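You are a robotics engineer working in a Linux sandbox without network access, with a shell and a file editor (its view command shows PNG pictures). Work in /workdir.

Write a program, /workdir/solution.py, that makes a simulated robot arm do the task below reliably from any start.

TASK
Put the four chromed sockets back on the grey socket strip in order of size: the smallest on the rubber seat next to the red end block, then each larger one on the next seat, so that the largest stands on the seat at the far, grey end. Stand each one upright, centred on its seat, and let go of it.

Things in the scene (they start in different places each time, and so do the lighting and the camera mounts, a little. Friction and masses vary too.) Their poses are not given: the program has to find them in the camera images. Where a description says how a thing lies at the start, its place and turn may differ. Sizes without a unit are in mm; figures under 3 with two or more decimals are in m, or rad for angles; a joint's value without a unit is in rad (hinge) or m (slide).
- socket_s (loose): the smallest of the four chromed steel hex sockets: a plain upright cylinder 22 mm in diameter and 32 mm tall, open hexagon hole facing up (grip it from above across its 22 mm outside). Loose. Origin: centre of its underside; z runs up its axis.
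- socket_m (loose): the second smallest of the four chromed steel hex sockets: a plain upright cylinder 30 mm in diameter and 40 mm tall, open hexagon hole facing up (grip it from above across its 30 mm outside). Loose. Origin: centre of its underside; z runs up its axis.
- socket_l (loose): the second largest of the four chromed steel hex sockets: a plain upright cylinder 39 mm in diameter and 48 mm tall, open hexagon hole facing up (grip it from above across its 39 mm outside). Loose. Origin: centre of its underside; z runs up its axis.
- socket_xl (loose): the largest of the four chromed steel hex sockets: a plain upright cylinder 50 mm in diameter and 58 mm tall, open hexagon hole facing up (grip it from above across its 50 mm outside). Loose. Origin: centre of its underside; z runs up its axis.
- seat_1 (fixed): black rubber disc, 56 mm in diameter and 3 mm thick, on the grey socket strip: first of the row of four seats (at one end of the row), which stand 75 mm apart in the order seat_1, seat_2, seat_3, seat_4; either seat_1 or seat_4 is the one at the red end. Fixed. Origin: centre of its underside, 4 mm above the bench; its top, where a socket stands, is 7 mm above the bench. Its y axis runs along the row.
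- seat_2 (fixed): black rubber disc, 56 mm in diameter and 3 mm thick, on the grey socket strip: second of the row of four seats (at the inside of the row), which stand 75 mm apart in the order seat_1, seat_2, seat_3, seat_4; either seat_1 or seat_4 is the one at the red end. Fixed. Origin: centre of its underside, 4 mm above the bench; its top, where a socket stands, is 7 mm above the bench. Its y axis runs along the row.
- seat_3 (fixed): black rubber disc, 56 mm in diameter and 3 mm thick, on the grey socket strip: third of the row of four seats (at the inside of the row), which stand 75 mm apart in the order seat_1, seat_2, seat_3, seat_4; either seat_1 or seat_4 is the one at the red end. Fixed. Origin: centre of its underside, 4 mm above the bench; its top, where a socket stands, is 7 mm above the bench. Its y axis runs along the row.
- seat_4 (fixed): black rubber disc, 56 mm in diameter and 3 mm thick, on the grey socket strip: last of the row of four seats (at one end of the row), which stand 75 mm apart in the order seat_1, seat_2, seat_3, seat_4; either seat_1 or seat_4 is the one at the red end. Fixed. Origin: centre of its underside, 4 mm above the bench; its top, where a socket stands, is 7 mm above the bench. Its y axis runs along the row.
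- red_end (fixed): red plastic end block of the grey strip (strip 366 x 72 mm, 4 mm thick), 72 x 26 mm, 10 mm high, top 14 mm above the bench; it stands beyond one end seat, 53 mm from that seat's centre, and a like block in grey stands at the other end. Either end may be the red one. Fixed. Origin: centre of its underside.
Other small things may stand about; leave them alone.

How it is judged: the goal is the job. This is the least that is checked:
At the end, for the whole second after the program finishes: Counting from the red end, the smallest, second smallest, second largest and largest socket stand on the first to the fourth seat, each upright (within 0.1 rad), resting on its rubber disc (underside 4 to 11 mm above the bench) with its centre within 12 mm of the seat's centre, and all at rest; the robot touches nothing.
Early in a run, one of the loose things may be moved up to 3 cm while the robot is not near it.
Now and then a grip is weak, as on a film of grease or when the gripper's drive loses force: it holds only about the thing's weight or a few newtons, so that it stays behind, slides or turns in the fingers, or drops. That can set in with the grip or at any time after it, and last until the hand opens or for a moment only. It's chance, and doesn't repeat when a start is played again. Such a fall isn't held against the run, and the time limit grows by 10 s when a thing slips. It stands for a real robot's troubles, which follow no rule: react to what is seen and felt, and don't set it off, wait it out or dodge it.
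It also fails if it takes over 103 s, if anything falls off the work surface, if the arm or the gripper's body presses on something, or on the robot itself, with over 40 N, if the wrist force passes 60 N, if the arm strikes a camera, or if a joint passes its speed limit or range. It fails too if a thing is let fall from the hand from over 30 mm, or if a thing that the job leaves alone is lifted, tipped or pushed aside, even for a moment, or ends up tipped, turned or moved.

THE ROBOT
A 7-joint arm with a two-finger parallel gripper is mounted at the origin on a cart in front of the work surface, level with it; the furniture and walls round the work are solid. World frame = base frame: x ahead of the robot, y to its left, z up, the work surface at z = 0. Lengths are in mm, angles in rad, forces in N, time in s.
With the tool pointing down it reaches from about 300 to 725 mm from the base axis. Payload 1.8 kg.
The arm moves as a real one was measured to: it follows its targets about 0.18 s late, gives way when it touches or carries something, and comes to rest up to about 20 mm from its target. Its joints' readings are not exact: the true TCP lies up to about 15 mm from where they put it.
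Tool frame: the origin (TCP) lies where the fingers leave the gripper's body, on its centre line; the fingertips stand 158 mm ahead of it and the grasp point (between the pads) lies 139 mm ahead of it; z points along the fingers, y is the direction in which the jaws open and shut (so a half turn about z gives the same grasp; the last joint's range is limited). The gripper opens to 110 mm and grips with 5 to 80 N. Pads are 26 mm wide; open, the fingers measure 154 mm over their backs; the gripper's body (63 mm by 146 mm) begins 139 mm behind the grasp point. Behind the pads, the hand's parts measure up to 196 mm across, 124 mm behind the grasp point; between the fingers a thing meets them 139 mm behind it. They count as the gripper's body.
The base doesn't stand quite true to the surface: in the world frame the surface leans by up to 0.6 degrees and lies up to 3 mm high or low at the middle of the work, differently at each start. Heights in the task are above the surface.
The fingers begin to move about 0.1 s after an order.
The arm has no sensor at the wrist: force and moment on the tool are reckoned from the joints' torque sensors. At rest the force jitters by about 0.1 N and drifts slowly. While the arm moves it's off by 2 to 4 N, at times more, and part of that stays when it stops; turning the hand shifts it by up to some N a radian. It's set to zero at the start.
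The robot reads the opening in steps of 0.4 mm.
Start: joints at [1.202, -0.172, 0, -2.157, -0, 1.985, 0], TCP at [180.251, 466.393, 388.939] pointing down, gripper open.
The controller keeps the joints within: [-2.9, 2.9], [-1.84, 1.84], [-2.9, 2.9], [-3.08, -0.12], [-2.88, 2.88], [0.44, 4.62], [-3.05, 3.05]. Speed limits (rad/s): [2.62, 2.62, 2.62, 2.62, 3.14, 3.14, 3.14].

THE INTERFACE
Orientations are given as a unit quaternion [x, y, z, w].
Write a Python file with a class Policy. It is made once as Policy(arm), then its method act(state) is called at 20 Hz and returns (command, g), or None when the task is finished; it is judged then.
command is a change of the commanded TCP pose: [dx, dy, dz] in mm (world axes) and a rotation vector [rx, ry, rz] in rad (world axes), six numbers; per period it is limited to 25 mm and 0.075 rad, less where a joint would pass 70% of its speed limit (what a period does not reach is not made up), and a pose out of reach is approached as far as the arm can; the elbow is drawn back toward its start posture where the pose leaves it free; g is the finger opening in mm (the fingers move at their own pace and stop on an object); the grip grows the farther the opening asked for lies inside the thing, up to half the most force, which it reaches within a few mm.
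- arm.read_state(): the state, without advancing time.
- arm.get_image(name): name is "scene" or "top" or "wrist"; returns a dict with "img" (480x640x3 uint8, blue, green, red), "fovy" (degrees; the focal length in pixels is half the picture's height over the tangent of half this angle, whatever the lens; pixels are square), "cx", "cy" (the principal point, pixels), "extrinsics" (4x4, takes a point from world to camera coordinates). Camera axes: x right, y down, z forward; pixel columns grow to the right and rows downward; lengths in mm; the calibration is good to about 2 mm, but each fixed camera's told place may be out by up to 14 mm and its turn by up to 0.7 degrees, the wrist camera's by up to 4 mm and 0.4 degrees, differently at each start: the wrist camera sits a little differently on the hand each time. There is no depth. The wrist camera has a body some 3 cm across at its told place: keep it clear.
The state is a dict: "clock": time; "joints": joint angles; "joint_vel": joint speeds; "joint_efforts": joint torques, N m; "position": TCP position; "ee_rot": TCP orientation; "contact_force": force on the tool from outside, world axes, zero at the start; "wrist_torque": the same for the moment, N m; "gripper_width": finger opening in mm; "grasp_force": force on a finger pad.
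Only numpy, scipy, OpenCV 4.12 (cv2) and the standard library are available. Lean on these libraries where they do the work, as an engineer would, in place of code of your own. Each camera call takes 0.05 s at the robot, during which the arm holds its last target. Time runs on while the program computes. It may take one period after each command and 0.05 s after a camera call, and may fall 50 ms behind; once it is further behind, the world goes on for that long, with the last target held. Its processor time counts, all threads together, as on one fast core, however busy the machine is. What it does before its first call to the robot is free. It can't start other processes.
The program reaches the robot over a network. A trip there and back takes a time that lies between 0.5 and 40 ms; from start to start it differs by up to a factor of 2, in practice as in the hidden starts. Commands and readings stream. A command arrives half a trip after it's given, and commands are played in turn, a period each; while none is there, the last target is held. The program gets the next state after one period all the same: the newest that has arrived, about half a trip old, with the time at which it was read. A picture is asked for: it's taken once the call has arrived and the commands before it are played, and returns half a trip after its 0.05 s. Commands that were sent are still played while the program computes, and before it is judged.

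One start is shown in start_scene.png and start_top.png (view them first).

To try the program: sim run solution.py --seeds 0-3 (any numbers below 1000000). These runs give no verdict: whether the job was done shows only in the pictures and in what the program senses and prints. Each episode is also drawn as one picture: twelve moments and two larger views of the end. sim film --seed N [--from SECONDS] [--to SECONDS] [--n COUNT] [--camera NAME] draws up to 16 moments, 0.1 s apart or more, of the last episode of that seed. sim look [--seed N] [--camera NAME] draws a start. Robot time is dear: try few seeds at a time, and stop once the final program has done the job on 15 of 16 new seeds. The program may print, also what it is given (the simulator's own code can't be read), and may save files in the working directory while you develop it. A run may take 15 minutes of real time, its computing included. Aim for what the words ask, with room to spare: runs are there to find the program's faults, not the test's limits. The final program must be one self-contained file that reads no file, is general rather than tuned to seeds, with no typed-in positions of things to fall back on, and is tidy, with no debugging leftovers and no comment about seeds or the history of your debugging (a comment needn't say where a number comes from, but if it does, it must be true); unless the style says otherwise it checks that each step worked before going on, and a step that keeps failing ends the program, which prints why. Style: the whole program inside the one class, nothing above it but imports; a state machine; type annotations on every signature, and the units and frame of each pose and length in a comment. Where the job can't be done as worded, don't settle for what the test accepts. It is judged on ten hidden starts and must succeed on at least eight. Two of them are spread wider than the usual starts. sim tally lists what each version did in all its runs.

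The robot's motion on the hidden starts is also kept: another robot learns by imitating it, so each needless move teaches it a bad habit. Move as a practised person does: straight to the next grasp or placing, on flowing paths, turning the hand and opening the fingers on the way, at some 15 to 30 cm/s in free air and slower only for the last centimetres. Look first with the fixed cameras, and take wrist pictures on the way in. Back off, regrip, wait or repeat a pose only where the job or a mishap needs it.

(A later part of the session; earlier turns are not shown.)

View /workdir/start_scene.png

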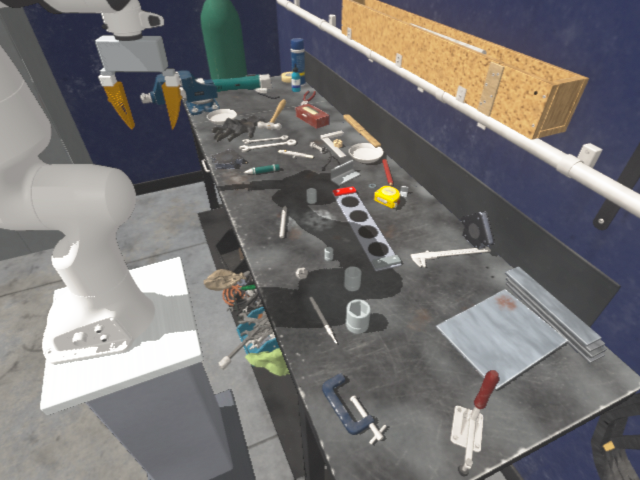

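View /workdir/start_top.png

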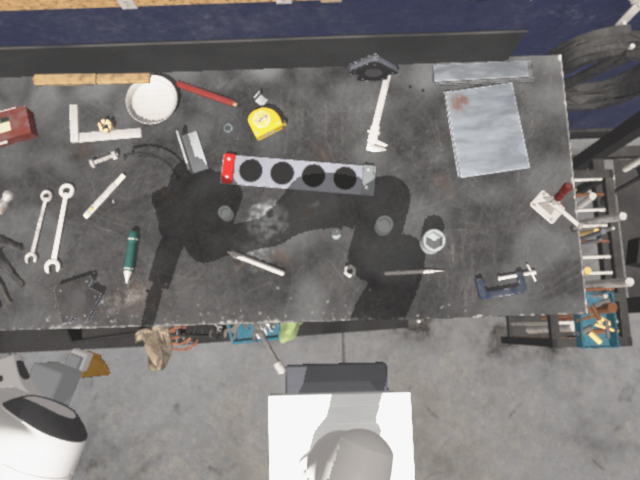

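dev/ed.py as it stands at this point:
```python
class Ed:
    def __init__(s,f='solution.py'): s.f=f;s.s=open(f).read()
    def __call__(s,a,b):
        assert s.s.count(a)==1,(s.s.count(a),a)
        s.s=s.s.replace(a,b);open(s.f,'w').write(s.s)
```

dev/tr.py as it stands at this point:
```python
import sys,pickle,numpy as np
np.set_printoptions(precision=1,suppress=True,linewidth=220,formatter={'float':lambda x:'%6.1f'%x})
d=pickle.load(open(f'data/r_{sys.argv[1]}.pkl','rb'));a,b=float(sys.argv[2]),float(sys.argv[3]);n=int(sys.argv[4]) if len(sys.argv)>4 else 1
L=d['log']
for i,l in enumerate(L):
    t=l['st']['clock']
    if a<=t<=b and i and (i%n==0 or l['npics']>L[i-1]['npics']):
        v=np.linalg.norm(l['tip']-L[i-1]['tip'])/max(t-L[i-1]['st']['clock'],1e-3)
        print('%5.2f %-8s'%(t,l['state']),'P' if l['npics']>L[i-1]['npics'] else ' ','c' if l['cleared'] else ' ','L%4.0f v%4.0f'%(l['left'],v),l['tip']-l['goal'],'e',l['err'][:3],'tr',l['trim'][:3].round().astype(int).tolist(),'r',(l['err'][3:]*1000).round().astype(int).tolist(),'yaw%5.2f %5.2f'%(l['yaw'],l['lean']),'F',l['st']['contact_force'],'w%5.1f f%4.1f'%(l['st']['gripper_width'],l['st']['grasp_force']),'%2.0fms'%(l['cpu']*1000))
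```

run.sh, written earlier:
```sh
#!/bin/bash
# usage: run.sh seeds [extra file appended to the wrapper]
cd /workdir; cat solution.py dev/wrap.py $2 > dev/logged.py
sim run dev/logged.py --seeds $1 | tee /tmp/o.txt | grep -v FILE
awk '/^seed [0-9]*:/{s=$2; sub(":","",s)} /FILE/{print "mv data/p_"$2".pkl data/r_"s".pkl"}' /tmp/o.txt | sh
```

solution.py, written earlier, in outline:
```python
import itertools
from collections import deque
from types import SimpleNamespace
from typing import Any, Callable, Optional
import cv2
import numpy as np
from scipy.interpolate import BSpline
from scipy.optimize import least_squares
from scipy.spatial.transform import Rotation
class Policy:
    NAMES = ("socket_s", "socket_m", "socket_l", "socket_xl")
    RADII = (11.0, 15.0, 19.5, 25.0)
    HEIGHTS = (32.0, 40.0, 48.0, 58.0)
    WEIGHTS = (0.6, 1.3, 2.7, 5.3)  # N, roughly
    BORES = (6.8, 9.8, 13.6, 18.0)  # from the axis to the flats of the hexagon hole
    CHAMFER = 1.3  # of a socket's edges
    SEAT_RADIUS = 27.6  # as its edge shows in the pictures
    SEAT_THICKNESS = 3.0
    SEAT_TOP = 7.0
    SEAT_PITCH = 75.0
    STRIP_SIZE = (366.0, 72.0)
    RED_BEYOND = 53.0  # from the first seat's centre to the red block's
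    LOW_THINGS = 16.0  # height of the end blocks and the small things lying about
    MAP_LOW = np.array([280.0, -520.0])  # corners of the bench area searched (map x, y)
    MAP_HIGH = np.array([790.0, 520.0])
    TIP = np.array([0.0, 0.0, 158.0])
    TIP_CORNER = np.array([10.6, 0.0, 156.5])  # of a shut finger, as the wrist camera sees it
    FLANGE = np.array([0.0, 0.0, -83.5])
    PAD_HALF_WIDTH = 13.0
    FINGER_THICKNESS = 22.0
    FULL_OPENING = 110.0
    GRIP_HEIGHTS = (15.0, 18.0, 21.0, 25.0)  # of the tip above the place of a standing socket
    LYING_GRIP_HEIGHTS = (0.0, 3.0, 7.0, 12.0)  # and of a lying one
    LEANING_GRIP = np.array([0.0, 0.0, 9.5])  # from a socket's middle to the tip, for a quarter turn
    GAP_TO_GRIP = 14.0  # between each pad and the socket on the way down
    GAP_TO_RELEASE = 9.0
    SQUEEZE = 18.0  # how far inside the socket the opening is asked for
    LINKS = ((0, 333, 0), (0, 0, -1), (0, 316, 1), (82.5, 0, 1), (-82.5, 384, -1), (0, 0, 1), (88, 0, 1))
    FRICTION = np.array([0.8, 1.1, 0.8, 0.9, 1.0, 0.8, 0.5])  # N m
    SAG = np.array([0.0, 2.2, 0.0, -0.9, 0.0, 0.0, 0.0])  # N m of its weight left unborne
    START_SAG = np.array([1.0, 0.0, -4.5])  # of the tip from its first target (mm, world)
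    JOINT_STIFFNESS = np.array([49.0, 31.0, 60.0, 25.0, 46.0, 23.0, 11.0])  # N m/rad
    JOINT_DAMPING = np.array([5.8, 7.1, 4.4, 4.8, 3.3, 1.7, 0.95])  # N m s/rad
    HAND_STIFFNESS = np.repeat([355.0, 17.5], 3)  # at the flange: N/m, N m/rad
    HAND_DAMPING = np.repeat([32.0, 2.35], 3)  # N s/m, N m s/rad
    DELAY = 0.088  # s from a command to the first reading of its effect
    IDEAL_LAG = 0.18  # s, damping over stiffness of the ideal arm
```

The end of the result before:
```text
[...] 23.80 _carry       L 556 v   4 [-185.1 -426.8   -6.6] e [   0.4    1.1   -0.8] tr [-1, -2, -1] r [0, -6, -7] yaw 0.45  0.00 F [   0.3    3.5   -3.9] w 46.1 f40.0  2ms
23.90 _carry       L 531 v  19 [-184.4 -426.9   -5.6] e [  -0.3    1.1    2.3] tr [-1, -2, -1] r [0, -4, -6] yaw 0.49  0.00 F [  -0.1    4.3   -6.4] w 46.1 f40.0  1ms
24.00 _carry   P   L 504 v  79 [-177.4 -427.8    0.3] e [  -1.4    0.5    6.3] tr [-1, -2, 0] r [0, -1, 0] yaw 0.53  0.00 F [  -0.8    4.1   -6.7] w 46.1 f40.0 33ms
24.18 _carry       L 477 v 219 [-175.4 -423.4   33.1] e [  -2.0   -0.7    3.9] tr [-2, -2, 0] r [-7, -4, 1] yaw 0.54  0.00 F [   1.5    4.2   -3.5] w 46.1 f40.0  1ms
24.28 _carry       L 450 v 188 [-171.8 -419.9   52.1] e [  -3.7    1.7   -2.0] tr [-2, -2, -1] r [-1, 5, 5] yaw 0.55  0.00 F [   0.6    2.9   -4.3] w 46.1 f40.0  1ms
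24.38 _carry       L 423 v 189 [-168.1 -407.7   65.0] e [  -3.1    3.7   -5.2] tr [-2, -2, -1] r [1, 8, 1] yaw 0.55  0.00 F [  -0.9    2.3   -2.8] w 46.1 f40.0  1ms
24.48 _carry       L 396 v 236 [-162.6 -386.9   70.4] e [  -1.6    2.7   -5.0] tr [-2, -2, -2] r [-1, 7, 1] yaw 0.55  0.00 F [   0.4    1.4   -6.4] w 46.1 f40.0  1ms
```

```bash
cd /workdir && export OMP_NUM_THREADS=1; python - <<'E'
import sys;sys.path.insert(0,'dev')
from ed import Ed
r=Ed()
r('''        self._sense(arm.read_state())
''','''        self.forces: deque[np.ndarray] = deque(maxlen=9)  # the latest readings (N, world)
        self._sense(arm.read_state())
''')
r('''  # N, world
        self.width =''','''  # N, world
        self.forces.append(self.force)
        self.width =''')
r("force=self.force.copy(),  #","force=np.median(self.forces, axis=0),  #")
r('''        settled = miss < 2.5 or self.clock > move.arrived + 0.7
''','''        settled = miss < 2.5 and np.linalg.norm(self.velocity[:3]) < 105 or self.clock > move.arrived + 0.7
''')
r('''    def _start_carry(self) -> None:
''','''    def _start_carry(self, height: float = 46.0) -> None:
        """Plans the way to the seat, the socket travelling height (mm) above it."""
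''')
r("cruise=seat[2] + 46 + hang","cruise=seat[2] + height + hang")
r('''            self._start_carry()
            self._mishap''','''            self._start_carry(height=90.0)
            self._mishap''')
E
cat > dev/drop.py <<'E'

_Logged=Policy
class Policy(_Logged):
    """Fault injection: lets two sockets slide out once each, somewhere along the carry."""
    def act(s,st):
        o=super().act(st)
        if o is None: return o
        if '_drops' not in s.__dict__:
            g=np.random.default_rng(int(abs(s.seats.sum())*100));s._drops={};s._when=dict(zip(g.permutation(4)[:3].tolist(),g.uniform(.12,.75,3)))
        d=s._drops
        if s.state==s._carry and s.job in s._when and s.job not in d and s.move.left<max(s.move.arc[-1]*s._when[s.job],0):
            d[s.job]=s.clock;print('%5.1f inject'%s.clock,s.job,'left %.0f'%s.move.left,s.tip.round(),s.velocity[:3].round())
        if s.job in d and s.clock<d[s.job]+.19: return o[0],2*s.RADII[s.job]+.5
        return o
E
dev/run.sh 14-17 dev/drop.py
```

```text
seed 14: ran (59.87 s, 0.62 s of it while the program computed)
  peaks (forces smoothed over 0.04 s; joint_speed as a share of its limit): {'wrist_N': 10.47, 'joint_speed': 0.41}
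  printed:
      6.8 inject 0 left 91 [627. -91.  74.] [ 42. 265.   0.]
      7.5 s  socket_s slipped out of the fingers
      8.5 s  socket_s lies on its side
     20.5 s  socket_s stands 6.7 mm from its seat's centre
     23.7 s  socket_s stands 0.6 mm from its seat's centre
     27.0 inject 1 left 285 [493. 244.  67.] [  64. -100.  116.]
     27.6 s  socket_m slipped out of the fingers
     28.7 s  socket_m lies on its side
     41.1 s  socket_m stands 6.3 mm from its seat's centre
     44.4 s  socket_m stands 1.1 mm from its seat's centre
     49.8 s  socket_l stands 0.8 mm from its seat's centre
     52.1 inject 3 left 117 [518. -89.  38.] [-4.  1. 85.]
     52.7 s  socket_xl slipped out of the fingers
     57.9 s  socket_xl stands 1.8 mm from its seat's centre
     58.5 s  all four sockets stand on their seats
seed 15: ran (61.63 s, 0.48 s of it while the program computed)
  peaks (forces smoothed over 0.04 s; joint_speed as a share of its limit): {'wrist_N': 7.47, 'joint_speed': 0.44}
  printed:
      6.5 s  socket_s stands 2.4 mm from its seat's centre
     10.3 s  socket_m slipped out of the fingers
     13.7 inject 1 left 227 [ 500. -238.   76.] [102. 216.   8.]
     14.3 s  socket_m slipped out of the fingers
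     15.3 s  socket_m lies on its side
     26.6 s  socket_m stands 7.8 mm from its seat's centre
     29.9 s  socket_m stands 1.4 mm from its seat's centre
     33.0 inject 2 left 151 [453. -93.  76.] [137.  18.  96.]
     33.6 s  socket_l slipped out of the fingers
     38.5 s  socket_l stands 2.9 mm from its seat's centre
     43.3 inject 3 left 221 [538.  86. 108.] [ 113. -245.   -4.]
     44.0 s  socket_xl slipped out of the fingers
     44.8 s  socket_xl lies on its side
     55.9 s  socket_xl stands 15.6 mm from its seat's centre
     59.6 s  socket_xl stands 1.1 mm from its seat's centre
     60.3 s  all four sockets stand on their seats
seed 16: ran (50.93 s, 0.43 s of it while the program computed)
  peaks (forces smoothed over 0.04 s; joint_speed as a share of its limit): {'wrist_N': 7.26, 'joint_speed': 0.39}
  printed:
      8.8 s  socket_s stands 2.4 mm from its seat's centre
     12.6 inject 1 left 87 [ 537. -169.   81.] [227. 153. -16.]
     13.2 s  socket_m slipped out of the fingers
     14.2 s  socket_m lies on its side
     25.6 s  socket_m stands 7.2 mm from its seat's centre
     28.9 s  socket_m stands 2.8 mm from its seat's centre
     32.9 inject 2 left 429 [438. 255. 108.] [  68. -199.   48.]
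     33.5 s  socket_l slipped out of the fingers
     39.3 s  socket_l stands 1.9 mm from its seat's centre
     42.3 inject 3 left 147 [554. -63. 110.] [  25. -249.   15.]
     42.9 s  socket_xl slipped out of the fingers
     48.9 s  socket_xl stands 1.2 mm from its seat's centre
     49.6 s  all four sockets stand on their seats
seed 17: ran (11.95 s, 0.41 s of it while the program computed)
  peaks (forces smoothed over 0.04 s; joint_speed as a share of its limit): {'wrist_N': 42.98, 'joint_speed': 0.41}
  printed:
      5.3 inject 0 left 270 [565.  92. 101.] [  39. -266.    0.]
      6.0 s  socket_s slipped out of the fingers
      6.8 s  socket_s lies on its side
      9.6 s  socket_s met something on the way
      9.7 s  socket_s met something on the way
      9.7 s  socket_s met something on the way
     10.4 s  socket_s met something on the way
     10.6 s  giving up: socket_s slipped out of the fingers
seed 14 drawn, picture: /workdir/pics/film_42_14.png
seed 15 drawn, picture: /workdir/pics/film_42_15.png
seed 16 drawn, picture: /workdir/pics/film_42_16.png
seed 17 drawn, picture: /workdir/pics/film_42_17.png
4 run
```

```bash
cd /workdir && export OMP_NUM_THREADS=1; python dev/tr.py 17 6.7 10.7; python dev/again.py 17 14 15 16; sim film --seed 17 --from 7.8 --to 10.8 --n 16 --camera wrist
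```

View /workdir/dev/a.png

View /workdir/pics/part_3_17.png

```text
 6.71 _search    c L  -0 v  21 [   0.7   -1.4    0.9] e [   0.3    0.3   -0.9] tr [0, -1, 0] r [-4, -2, 1] yaw 0.53  0.00 F [   2.1   -0.4    0.7] w110.0 f 0.0  1ms
 6.76 _search    c L  -0 v   7 [   0.5   -1.5    1.1] e [   0.2    0.8   -1.1] tr [0, -1, 0] r [-4, -1, 0] yaw 0.53  0.00 F [   1.8   -0.0    0.8] w110.0 f 0.0  1ms
 6.81 _reach   P   L 222 v   8 [ -96.1 -107.6   97.2] e [  -0.0    0.7   -1.0] tr [0, -1, 0] r [-3, -1, -1] yaw 0.52  0.00 F [   1.6   -0.2    0.5] w110.0 f 0.0 120ms
 6.99 _reach       L 218 v  24 [ -96.1 -103.3   96.7] e [  -0.4   -3.3   -0.6] tr [0, -1, 0] r [-2, -2, -3] yaw 0.50  0.00 F [   2.9   -0.4   -1.8] w110.0 f 0.0  1ms
 7.04 _reach       L 213 v  14 [ -96.1 -102.6   96.7] e [  -0.4   -4.0   -0.5] tr [0, -1, 0] r [-2, -2, -3] yaw 0.46  0.00 F [   3.0   -0.8   -1.8] w110.0 f 0.0  1ms
 7.09 _reach       L 205 v   7 [ -96.1 -102.2   96.7] e [  -0.3   -4.1   -0.4] tr [0, -1, 0] r [-2, -2, -3] yaw 0.41  0.00 F [   3.4   -0.8   -0.9] w110.0 f 0.0  1ms
 7.14 _reach       L 196 v   2 [ -96.1 -102.2   96.6] e [   0.2   -3.7   -0.2] tr [0, -1, 0] r [-2, -2, 0] yaw 0.35  0.00 F [   3.1   -0.9   -0.9] w107.0 f 0.0  1ms
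 7.19 _reach       L 185 v   3 [ -96.0 -102.0   96.7] e [   1.2   -2.6   -0.0] tr [0, -1, 0] r [-3, -2, 5] yaw 0.29  0.00 F [   1.9   -1.7   -1.3] w 93.0 f 0.0  1ms
 7.24 _reach       L 172 v  25 [ -95.0 -101.3   97.0] e [   2.1   -1.2   -0.1] tr [0, -1, 0] r [-3, -1, 10] yaw 0.23  0.00 F [   1.6   -1.7    0.1] w 74.5 f 0.0  1ms
 7.29 _reach       L 158 v  65 [ -92.5  -99.4   97.7] e [   2.4   -0.0   -0.6] tr [0, -1, 0] r [-3, 2, 14] yaw 0.17  0.00 F [   1.7   -0.6   -0.1] w 54.8 f 0.0  1ms
 7.34 _reach       L 145 v 111 [ -88.3  -95.9   98.7] e [   2.1    0.9   -1.4] tr [0, -1, 0] r [-2, 5, 16] yaw 0.11  0.00 F [   1.0   -1.7    1.1] w 45.4 f 0.0  1ms
 7.39 _reach   P   L 131 v 148 [ -83.3  -90.9   99.3] e [   2.0    1.3   -2.3] tr [0, -1, -1] r [-2, 7, 14] yaw 0.05  0.00 F [   2.4   -1.9    0.4] w 42.0 f 0.0 44ms
 7.52 _reach       L 118 v 197 [ -66.5  -73.0  101.1] e [   1.8    1.7   -3.8] tr [0, -1, -1] r [0, 6, 2] yaw-0.01  0.00 F [   1.7    0.1    1.9] w 40.1 f 0.0  1ms
 7.57 _reach       L 105 v 208 [ -59.3  -65.6  100.8] e [   0.8    1.1   -3.5] tr [0, -1, -1] r [2, 6, -11] yaw-0.07  0.00 F [   3.5   -0.2    1.4] w 40.1 f 0.0  1ms
 7.62 _reach       L  93 v 189 [ -52.9  -58.6   99.7] e [   0.1    0.5   -2.3] tr [0, -1, -1] r [2, 5, -19] yaw-0.12  0.00 F [   1.9   -1.3    2.1] w 40.1 f 0.0  0ms
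 7.67 _reach       L  81 v 182 [ -46.9  -52.0   98.3] e [   0.2    0.5   -1.0] tr [0, -1, -1] r [1, 4, -15] yaw-0.17  0.00 F [   2.3   -1.3    1.7] w 40.1 f 0.0  1ms
 7.72 _reach       L  71 v 186 [ -40.5  -45.3   97.1] e [   0.5    1.2   -0.1] tr [0, -1, -1] r [1, 4, -7] yaw-0.21  0.00 F [   1.7   -1.8    1.2] w 40.1 f 0.0  1ms
 7.77 _reach       L  62 v 194 [ -33.7  -38.6   95.9] e [   0.8    2.3   -0.0] tr [0, -1, -1] r [1, 3, 0] yaw-0.24  0.00 F [   1.9   -0.7    2.0] w 40.1 f 0.0  4ms
 7.82 _reach   P   L  54 v 203 [ -64.6  -23.9   93.1] e [   0.5    3.2   -0.7] tr [0, 0, -1] r [2, 4, 0] yaw-0.28  0.00 F [   1.7   -0.0    2.1] w 40.1 f 0.0 48ms
 7.94 _reach       L  49 v 196 [ -49.8   -7.8   82.1] e [  -0.3    2.5   -2.4] tr [0, 0, -1] r [3, 4, -14] yaw-0.30  0.00 F [   4.3   -0.1    3.3] w 40.1 f 0.0  1ms
 7.99 _reach       L  44 v 166 [ -47.4   -3.6   75.4] e [   0.8    2.1   -1.2] tr [1, 0, -1] r [5, -1, -24] yaw-0.31  0.00 F [   3.3   -1.2    1.2] w 40.1 f 0.0  1ms
 8.04 _reach       L  42 v 149 [ -45.9   -0.7   68.7] e [   2.0    1.9    0.5] tr [1, 0, -1] r [5, -6, -30] yaw-0.32  0.00 F [   3.6   -0.5    2.5] w 40.1 f 0.0  1ms
 8.09 _reach       L  40 v 139 [ -43.7    1.2   62.4] e [   2.3    1.9    1.7] tr [1, 0, 0] r [5, -7, -25] yaw-0.32  0.00 F [   3.4   -0.1    1.2] w 40.1 f 0.0  1ms
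 8.14 _reach       L  40 v 131 [ -40.5    2.2   56.8] e [   1.8    2.1    2.3] tr [1, 0, 0] r [5, -5, -19] yaw-0.33  0.00 F [   3.0   -2.2    1.2] w 40.1 f 0.0  0ms
 8.19 _reach       L  40 v 120 [ -36.6    2.6   52.2] e [   1.4    2.1    2.2] tr [1, 0, 0] r [5, -3, -15] yaw-0.33  0.00 F [   2.9   -1.6    1.0] w 40.1 f 0.0  1ms
 8.24 _reach       L  40 v 108 [ -32.5    2.8   48.8] e [   1.4    1.8    1.6] tr [1, 0, 0] r [6, -2, -13] yaw-0.33  0.00 F [   3.0   -0.9    0.5] w 40.1 f 0.0  1ms
 8.29 _reach       L  40 v 119 [ -27.0    3.0   46.4] e [   0.6    1.2    0.8] tr [1, 0, 0] r [7, 1, -14] yaw-0.33  0.00 F [   3.1   -1.4    0.1] w 40.1 f 0.0  1ms
 8.34 _reach     c L  38 v 122 [ -21.1    2.9   44.7] e [  -0.5    0.7    0.0] tr [1, 0, 0] r [7, 5, -13] yaw-0.33  0.00 F [   3.0   -1.4    0.6] w 40.1 f 0.0  1ms
 8.39 _reach     c L  34 v 107 [ -15.9    2.4   43.4] e [  -1.1    0.4   -0.3] tr [1, 0, 0] r [7, 6, -11] yaw-0.33  0.00 F [   2.9   -0.3    2.0] w 40.1 f 0.0  0ms
 8.44 _reach     c L  29 v  90 [ -11.7    1.5   42.2] e [  -1.3    0.6   -0.2] tr [1, 0, 0] r [7, 5, -9] yaw-0.33  0.00 F [   2.3   -0.0    1.3] w 40.1 f 0.0  0ms
 8.49 _reach     c L  22 v  75 [  -8.3    0.5   40.9] e [  -1.3    1.0    0.1] tr [0, 0, 0] r [7, 4, -7] yaw-0.33  0.00 F [   3.1   -1.2    2.6] w 40.1 f 0.0  1ms
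 8.54 _reach     c L  16 v  67 [  -5.5   -0.3   39.3] e [  -1.5    1.4    0.5] tr [0, 0, 0] r [6, 4, -6] yaw-0.33  0.00 F [   2.9   -0.9    1.4] w 40.1 f 0.0  1ms
 8.59 _reach     c L  11 v  61 [  -3.4   -0.8   37.2] e [  -1.6    1.6    0.6] tr [0, 0, 0] r [5, 4, -6] yaw-0.33  0.00 F [   1.8   -1.8    2.1] w 40.1 f 0.0  1ms
 8.64 _reach     c L   7 v  59 [  -2.6   -1.0   34.4] e [  -0.9    1.5    0.5] tr [0, 0, 0] r [4, 2, -6] yaw-0.33  0.00 F [   2.4   -1.0    3.0] w 40.1 f 0.0  1ms
 8.69 _reach     c L   3 v  71 [  -2.8   -0.9   30.8] e [   0.3    1.3    0.2] tr [1, 0, 0] r [2, -2, -7] yaw-0.33  0.00 F [   3.7   -0.4    1.1] w 40.1 f 0.0  1ms
 8.74 _reach     c L   1 v  82 [  -2.8   -0.7   26.8] e [   1.1    0.9   -0.2] tr [1, 0, 0] r [1, -4, -6] yaw-0.33  0.00 F [   2.9   -0.1    0.8] w 40.1 f 0.0  1ms
 8.79 _reach     c L   0 v  90 [  -2.3   -0.3   22.3] e [   1.1    0.4   -0.4] tr [1, 0, 0] r [1, -3, -4] yaw-0.33  0.00 F [   3.8   -1.2    1.0] w 40.1 f 0.0  1ms
 8.84 _reach     c L  -0 v  93 [  -1.3    0.2   17.8] e [   0.6   -0.1   -0.5] tr [1, 0, 0] r [1, -1, -3] yaw-0.33  0.00 F [   4.2   -1.3    0.4] w 40.1 f 0.0  1ms
 8.89 _grip      c L  -0 v  92 [  -0.5    0.7   13.3] e [   0.0   -0.6   -0.2] tr [1, 0, 0] r [0, 0, -3] yaw-0.33  0.00 F [   3.6   -1.0    0.7] w 40.1 f 0.0  1ms
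 8.94 _grip      c L  -0 v  86 [  -0.3    1.1    9.0] e [  -0.1   -1.1    0.4] tr [1, 0, 0] r [0, 0, -3] yaw-0.33  0.00 F [   3.7   -1.2   -0.1] w 40.1 f 0.0  2ms
 8.99 _grip      c L  -0 v  74 [  -0.5    1.5    5.3] e [   0.3   -1.4    1.2] tr [1, 0, 0] r [-1, -1, -3] yaw-0.33  0.00 F [   3.9   -0.8    0.1] w 40.1 f 0.0  1ms
 9.04 _grip      c L  -0 v  57 [  -0.8    1.6    2.5] e [   0.6   -1.6    1.9] tr [1, 0, 0] r [-2, -2, -3] yaw-0.33  0.00 F [   4.6   -2.0    0.9] w 37.0 f 0.0  1ms
 9.09 _carry       L 349 v  39 [  94.9  267.6   -2.6] e [   0.9   -1.5    2.3] tr [1, 0, 0] r [-3, -3, -3] yaw-0.33  0.00 F [   0.4   -4.0   17.3] w 23.4 f40.2  1ms
 9.14 _carry       L 345 v   4 [  95.0  267.5   -2.5] e [   0.8   -1.3    1.2] tr [1, 0, 0] r [-3, -3, -4] yaw-0.33  0.00 F [   1.2   -1.9    8.0] w 23.4 f39.9  2ms
 9.19 _carry       L 339 v   2 [  94.9  267.5   -2.5] e [   0.9   -1.3    0.6] tr [1, 0, 0] r [-3, -3, -4] yaw-0.33  0.00 F [   1.1   -1.4    6.7] w 23.4 f39.9  1ms
 9.24 _carry       L 332 v   1 [  94.9  267.5   -2.5] e [   0.9   -1.3    0.3] tr [1, 0, 0] r [-2, -3, -6] yaw-0.34  0.00 F [   1.4   -0.6    5.0] w 23.4 f39.8  1ms
 9.29 _carry       L 322 v   2 [  94.9  267.4   -2.4] e [   0.9   -1.3    0.7] tr [1, 0, 0] r [-1, -3, -7] yaw-0.37  0.00 F [   2.2   -0.6    3.1] w 23.4 f39.8  1ms
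 9.34 _carry       L 311 v   3 [  95.0  267.4   -2.3] e [   0.9   -1.3    2.0] tr [1, 0, 0] r [0, -3, -8] yaw-0.41  0.00 F [   3.1   -0.7   -0.5] w 23.4 f39.7  1ms
 9.39 _carry       L 298 v   3 [  95.0  267.4   -2.1] e [   0.8   -1.4    4.6] tr [1, 0, 0] r [0, -3, -8] yaw-0.46  0.00 F [   4.3   -0.7   -4.5] w 23.4 f39.8  1ms
 9.44 _carry       L 285 v   4 [  95.1  267.4   -1.9] e [   0.6   -1.6    8.6] tr [1, 0, 0] r [0, -3, -6] yaw-0.52  0.00 F [   5.0    0.3  -10.3] w 23.4 f40.0  1ms
 9.49 _carry   P   L 271 v   5 [  96.1  264.8   -2.8] e [   0.2   -2.5   14.0] tr [1, 0, 1] r [0, -2, -5] yaw-0.58  0.00 F [   6.0    2.4  -15.8] w 23.4 f40.5 15ms
 9.62 _carry       L 417 v   6 [  95.7  264.2   -2.3] e [   0.0    0.0    0.0] tr [1, 0, 1] r [-5, -3, -179] yaw-0.58  0.00 F [  11.4    8.5  -25.5] w 24.2 f42.2  1ms
 9.68 _carry       L 417 v   2 [  95.7  264.2   -2.2] e [   0.0    0.0    0.0] tr [1, 0, 1] r [-9, -2, -163] yaw-0.58  0.00 F [  10.7    7.4  -24.7] w 24.2 f42.9  1ms
 9.72 _carry       L 417 v   7 [  95.5  264.0   -2.1] e [   0.0    0.0    0.0] tr [1, 0, 1] r [-14, -3, -146] yaw-0.58  0.00 F [  13.1   10.0  -28.9] w 24.6 f43.3  1ms
 9.78 _carry       L 413 v  10 [  95.3  264.3   -2.4] e [   0.2   -0.4    0.3] tr [1, 0, 1] r [-17, -2, -121] yaw-0.58  0.00 F [   9.9    8.9  -17.4] w 24.9 f44.8  1ms
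 9.82 _carry       L 407 v  14 [  95.1  264.9   -2.7] e [   0.4   -1.0    0.6] tr [1, 0, 1] r [-16, -2, -100] yaw-0.58  0.00 F [   6.9    1.7   -7.8] w 25.3 f46.0  1ms
 9.88 _carry       L 400 v   8 [  94.9  265.2   -2.9] e [   0.6   -1.3    0.9] tr [1, 0, 1] r [-9, -2, -85] yaw-0.59  0.00 F [   5.6   -1.8   -2.6] w 25.7 f47.0  0ms
 9.93 _carry       L 390 v   2 [  94.9  265.3   -2.8] e [   0.6   -1.3    1.6] tr [1, 0, 1] r [0, -2, -76] yaw-0.61  0.00 F [   5.3   -2.2   -3.6] w 25.7 f47.2  1ms
 9.97 _carry       L 379 v   3 [  95.0  265.3   -2.6] e [   0.6   -1.4    3.1] tr [1, -1, 1] r [8, -2, -71] yaw-0.65  0.00 F [   4.9   -1.6   -4.9] w 25.7 f47.5  2ms
10.03 _carry       L 366 v   4 [  95.1  265.4   -2.5] e [   0.4   -1.4    5.8] tr [1, -1, 1] r [10, -1, -66] yaw-0.70  0.00 F [   3.6   -1.9   -5.6] w 26.1 f48.0  2ms
10.07 _carry       L 352 v   6 [  95.0  265.3   -2.3] e [   0.5   -1.4    9.8] tr [1, -1, 1] r [9, -2, -62] yaw-0.76  0.00 F [   4.8   -0.3  -12.2] w 26.1 f47.9  1ms
10.12 _carry   P   L 339 v   8 [  94.9  264.2   -2.6] e [   0.5   -1.7   15.3] tr [1, -1, 2] r [8, -3, -56] yaw-0.81  0.00 F [   6.5    0.9  -17.4] w 26.5 f48.1 16ms
10.26 _carry       L 325 v   9 [  94.2  264.4   -1.6] e [   0.4   -4.4   36.9] tr [1, -1, 2] r [7, -7, -47] yaw-0.87  0.00 F [  10.0    2.5  -30.5] w 27.6 f51.1  1ms
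10.31 _carry   P   L 312 v   3 [  93.7  264.4   -1.9] e [   0.0   -5.6   44.8] tr [1, -1, 2] r [7, -7, -55] yaw-0.92  0.00 F [   9.7    2.9  -29.1] w 28.0 f52.2 16ms
10.44 _carry   P   L 415 v  11 [  93.1  264.3   -1.2] e [   0.0    0.0    0.0] tr [1, -1, 2] r [1, -9, -220] yaw-0.92  0.00 F [  12.7    5.6  -41.3] w 29.5 f53.6 18ms
10.57 _carry       L 411 v 116 [  94.5  262.6   14.0] e [  -1.4    1.6  -15.3] tr [1, -1, 2] r [-9, -5, -125] yaw-0.92  0.00 F [   5.1    0.8   -3.4] w 11.0 f 0.0  1ms
10.62 None       c L  53 v 412 [   9.6  -26.1  -59.6] e [  -1.4    1.6  -15.3] tr [1, -1, 2] r [-9, -5, -125] yaw-0.92  0.00 F [   1.5   -1.2   -2.0] w  6.4 f 0.0  0ms
  0.0 s  socket_s lies on its side
17 6.8 0 True 120 ms [663.6  69.    4.2] 2.844886680750757 ['up 0.39/1.00', 'up 0.49/1.00', 'ly 0.74/1.00']
  0.0 s  socket_s lies on its side
14 8.5 0 True 112 ms [543.4  19.2  -0.8] 1.5707963267948966 ['up 0.56/1.00', 'up 0.51/1.00', 'ly 0.86/1.00']
14 20.5 0 True 98 ms [673.6  37.2   6. ] None ['up 0.91/1.00']
  0.0 s  socket_m lies on its side
14 28.7 1 True 99 ms [500.1 195.6  -0.2] 2.3736477827122884 ['up 0.51/1.00', 'up 0.48/1.00', 'ly 0.84/1.00']
14 41.1 1 True 93 ms [646.4 -30.3   5.6] None ['up 0.72/1.00', 'ly 0.60/1.00']
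14 53.5 3 True 105 ms [531.  -93.7  -1.3] None ['up 0.81/1.00', 'ly 0.47/0.90', 'ly 0.47/1.00']
15 11.3 1 True 96 ms [ 472.7 -287.7   -0.9] None ['up 0.72/1.00', 'ly 0.58/1.00', 'ly 0.53/1.00']
  0.0 s  socket_m lies on its side
15 15.3 1 True 97 ms [ 549.9 -102.1   -1.3] 1.9198621771937625 ['up 0.57/1.00', 'up 0.41/1.00', 'ly 0.79/1.00']
15 26.6 1 True 92 ms [651.2   2.9   5.2] None ['up 0.73/1.00']
15 34.6 2 True 86 ms [537.2 -86.6  -0.5] None ['up 0.75/1.00']
  0.0 s  socket_xl lies on its side
15 44.8 3 True 97 ms [548.8 -93.8  -0.7] 4.014257279586958 ['up 0.29/1.00', 'up 0.46/1.00', 'ly 0.71/1.00']
15 55.9 3 True 88 ms [ 628.4 -168.7    5.4] None ['up 0.73/1.00', 'ly 0.60/1.00']
  0.0 s  socket_m lies on its side
16 14.2 1 True 100 ms [575.9 -64.8  -1.1] 1.7976891295541595 ['up 0.46/1.00', 'up 0.34/1.00', 'ly 0.72/0.85']
16 25.6 1 True 91 ms [656.8 -91.3   5.5] None ['up 0.70/1.00', 'ly 0.44/0.74']
16 34.2 2 True 87 ms [479.6 165.9  -0.4] None ['up 0.78/1.00', 'ly 0.59/1.00']
16 43.8 3 True 92 ms [ 520.3 -116.8   -1. ] None ['up 0.41/0.65', 'ly 0.42/0.70']
picture: /workdir/pics/part_3_17.png
```

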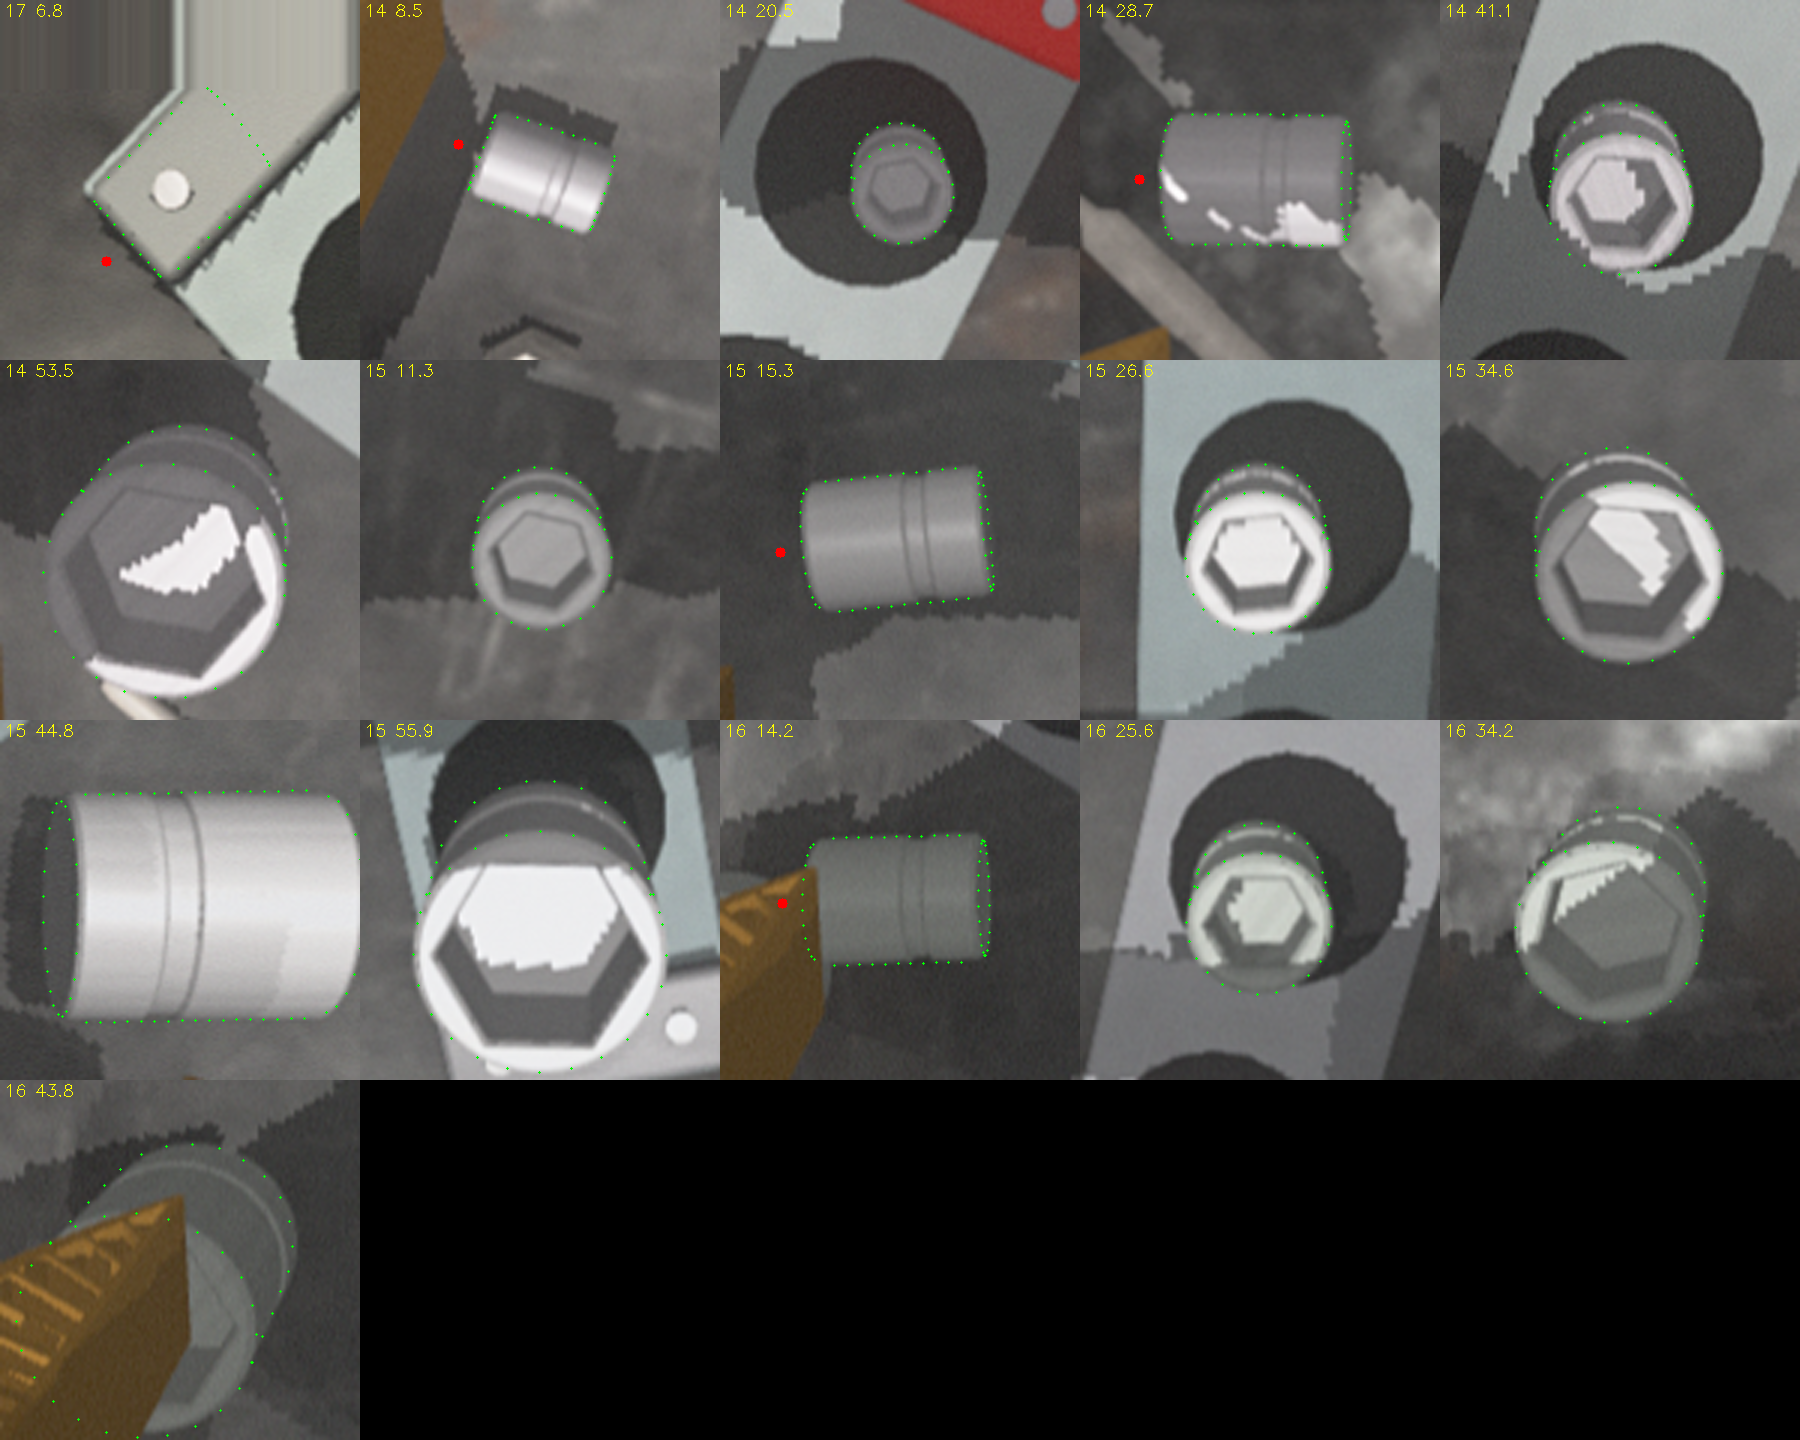

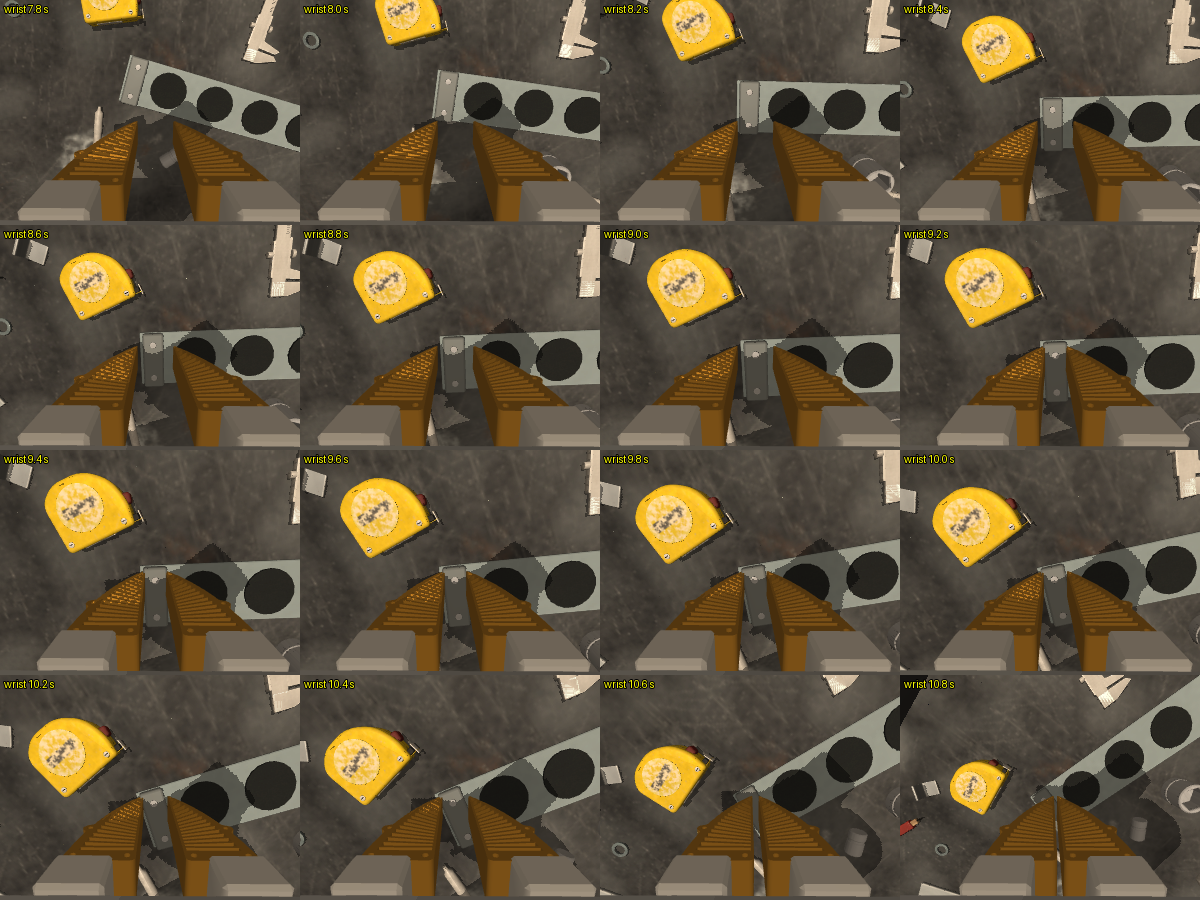

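```bash
cd /workdir && export OMP_NUM_THREADS=1; cat > dev/groove.py <<'E'
import sys,pickle,numpy as np,cv2;sys.path.insert(0,'.')
from solution import Policy
from scipy.spatial.transform import Rotation
np.set_printoptions(precision=1,suppress=True,linewidth=250)
for s in sys.argv[1:]:
    d=pickle.load(open(f'data/r_{s}.pkl','rb'))
    for j,r,c0,c,fit,sh,pose,K in d['fits']:
        pic=d['pics'][j]
        if len(r)<3 or r[2] is None or fit<.5*sh: continue
        class A:
            def read_state(s): return d['log'][0]['st']
            def get_image(s,n): return pic['shot']
        p=Policy(A());v=p._view('wrist');v.pose=pose;k=p.RADII.index(r[0])
        along, turn = np.meshgrid(p.HEIGHTS[k] * np.linspace(-0.36, 0.36, 49), np.linspace(-0.8, 0.8, 11))
        skin = np.stack([along, p.RADII[k] * np.sin(turn), p.RADII[k] * (1 + np.cos(turn))], axis=2)
        sd = p._sample(v, v.log, c + skin @ Rotation.from_euler("z", r[2]).as_matrix().T)
        st=np.abs(np.median(sd[:,2:]-sd[:,:-2],axis=0));a,b=st[:21].sum(),st[-21:].sum()
        ev=[o for kk,o,l in pic.get('sup',[]) if o and not o[0]]
        print(s,'%.1f'%pic['clock'],k,'%.2f %.2f'%(max(a,b),min(a,b)),'ev %.2f'%ev[0][2] if ev else '       ',''.join(str(min(int(x*100),9)) for x in (st if a>b else st[::-1])))
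    L=d['log']
    for a,b in zip(L,L[1:]):
        if a['state']=='_release' and b['state']=='_search':
            i=b['npics'];P=d['pics']
            if i+1<len(P):
                o=(P[i+1]['sockets']-P[i+1]['seats'])[a['job']];y=a['yaw'];print('   turned',a['job'],'yaw %.1f lean %.1f'%(y,a['lean']),'off along lean %.1f, radial %.1f'%((o[0]*np.cos(y)+o[1]*np.sin(y))*np.sign(a['lean']),o[:2]@a['tip'][:2]/np.hypot(*a['tip'][:2])),'z %.1f'%(a['tip'][2]-P[i+1]['seats'][a['job'],2]))
E
python dev/groove.py 11flip 12 14 15 16 17
```

```text
11flip 5.7 0 0.72 0.02 ev 0.90 00000000599698101001100000000000000000000000000
11flip 5.9 0 0.73 0.04 ev 0.93 00000000599797100101100000000000000000000000000
11flip 6.3 0 0.66 0.05 ev 0.91 00000001799397400001000000000000000000000000000
11flip 17.2 0 2.84 0.11         00000799989999700000100001001100000000000000000
11flip 25.2 1 0.89 0.02 ev 0.76 00000000032330005999910000000000000000000000000
11flip 25.4 1 0.85 0.02 ev 0.73 00000000034230003999920000000000000000000000000
11flip 26.0 1 0.45 0.02 ev 0.82 00000000220021037507840000000000000000000000000
11flip 52.2 3 0.41 0.03 ev 0.72 00000000002939600001021000000000000000000000000
11flip 53.3 3 0.26 0.04 ev 0.58 00000000024304400000000000000000000000000000000
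11flip 53.9 3 0.51 0.03 ev 0.73 00000000099890000201200000000000000000000000000
11flip 64.0 3 0.14 0.10 ev 0.64 00010010000100000100101000001000000001000000000
   turned 0 yaw 1.4 lean -0.8 off along lean 3.4, radial 11.1 z 1.3
   turned 1 yaw -1.6 lean 0.8 off along lean -4.9, radial 6.1 z 1.6
12 7.4 0 0.53 0.04 ev 2.08 00000000158175101531641000000000000000000000000
12 7.9 0 0.57 0.06 ev 2.01 10000000278067202541541000000000000000000000000
12 28.2 0 0.55 0.02 ev 1.90 00000000363352015717730000000000000000000000000
12 28.7 0 0.63 0.02 ev 1.73 00000000366575203524740000000000000000000000000
   turned 0 yaw -1.7 lean -0.8 off along lean -13.5, radial -5.1 z 2.2
   turned 0 yaw -1.7 lean -0.8 off along lean -12.0, radial -5.5 z 5.3
   turned 0 yaw -1.7 lean -0.8 off along lean -10.5, radial -3.2 z 10.4
14 8.5 0 0.93 0.06 ev 2.00 00000000599297203755940000000000000000000000000
14 9.4 0 0.57 0.19 ev 1.61 00000000299149300122042000000000010000100103400
14 28.7 1 0.43 0.11 ev 1.87 00000000048160100432610000001000001010000000010
14 29.2 1 0.65 0.05 ev 1.83 00000000058262002975940000000000000100000000100
14 41.1 1 0.36 0.25         11121010000002105521101000212303000010011001110
14 53.5 3 0.09 0.07         00100000000000000000000000000000000001000000000
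   turned 0 yaw 1.6 lean -0.8 off along lean -1.8, radial 6.4 z 1.4
   turned 1 yaw -1.6 lean 0.8 off along lean -0.9, radial 6.3 z -4.8
15 11.3 1 0.28 0.17         21112011021010012201001000000000011201000001211
15 11.3 1 1.22 0.22         00001259998302599794301020311100000000100001122
15 15.3 1 0.72 0.09 ev 1.96 00000000397780003849820000000000000001000000000
15 15.7 1 0.23 0.09 ev 1.82 00000013200011120001222000000000000000000000000
15 44.8 3 0.95 0.07 ev 1.71 00000000095650000999900000000000000000020000000
15 45.3 3 0.78 0.03 ev 1.88 00000000055450111989920000000000000000000000000
15 45.6 3 0.22 0.07 ev 1.42 00000220001102000011200000000010000000000001000
15 55.9 3 0.09 0.06 ev 1.39 10000100000000000000000000000000000000000000002
   turned 1 yaw -1.6 lean 0.8 off along lean -1.9, radial 7.6 z 4.6
   turned 3 yaw 1.3 lean 0.8 off along lean -15.5, radial -1.6 z 30.3
16 14.2 1 0.37 0.11 ev 1.82 00000000025041011342631000001000010000000000000
16 14.8 1 0.37 0.22 ev 1.80 00100000015435000032351000010000122001001101003
16 25.6 1 0.15 0.10 ev 1.37 00000300010000010000000000010000001100000000000
16 34.2 2 0.17 0.13         20000000001001112000000210111000000110100000100
16 43.8 3 0.64 0.17 ev 1.43 00001000009901791001024004311100000010000000002
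   turned 1 yaw -1.7 lean 0.8 off along lean -3.2, radial 6.5 z 3.5
17 6.8 0 0.07 0.06 ev 1.68 00000000000000000000000000000000000000000000000
```

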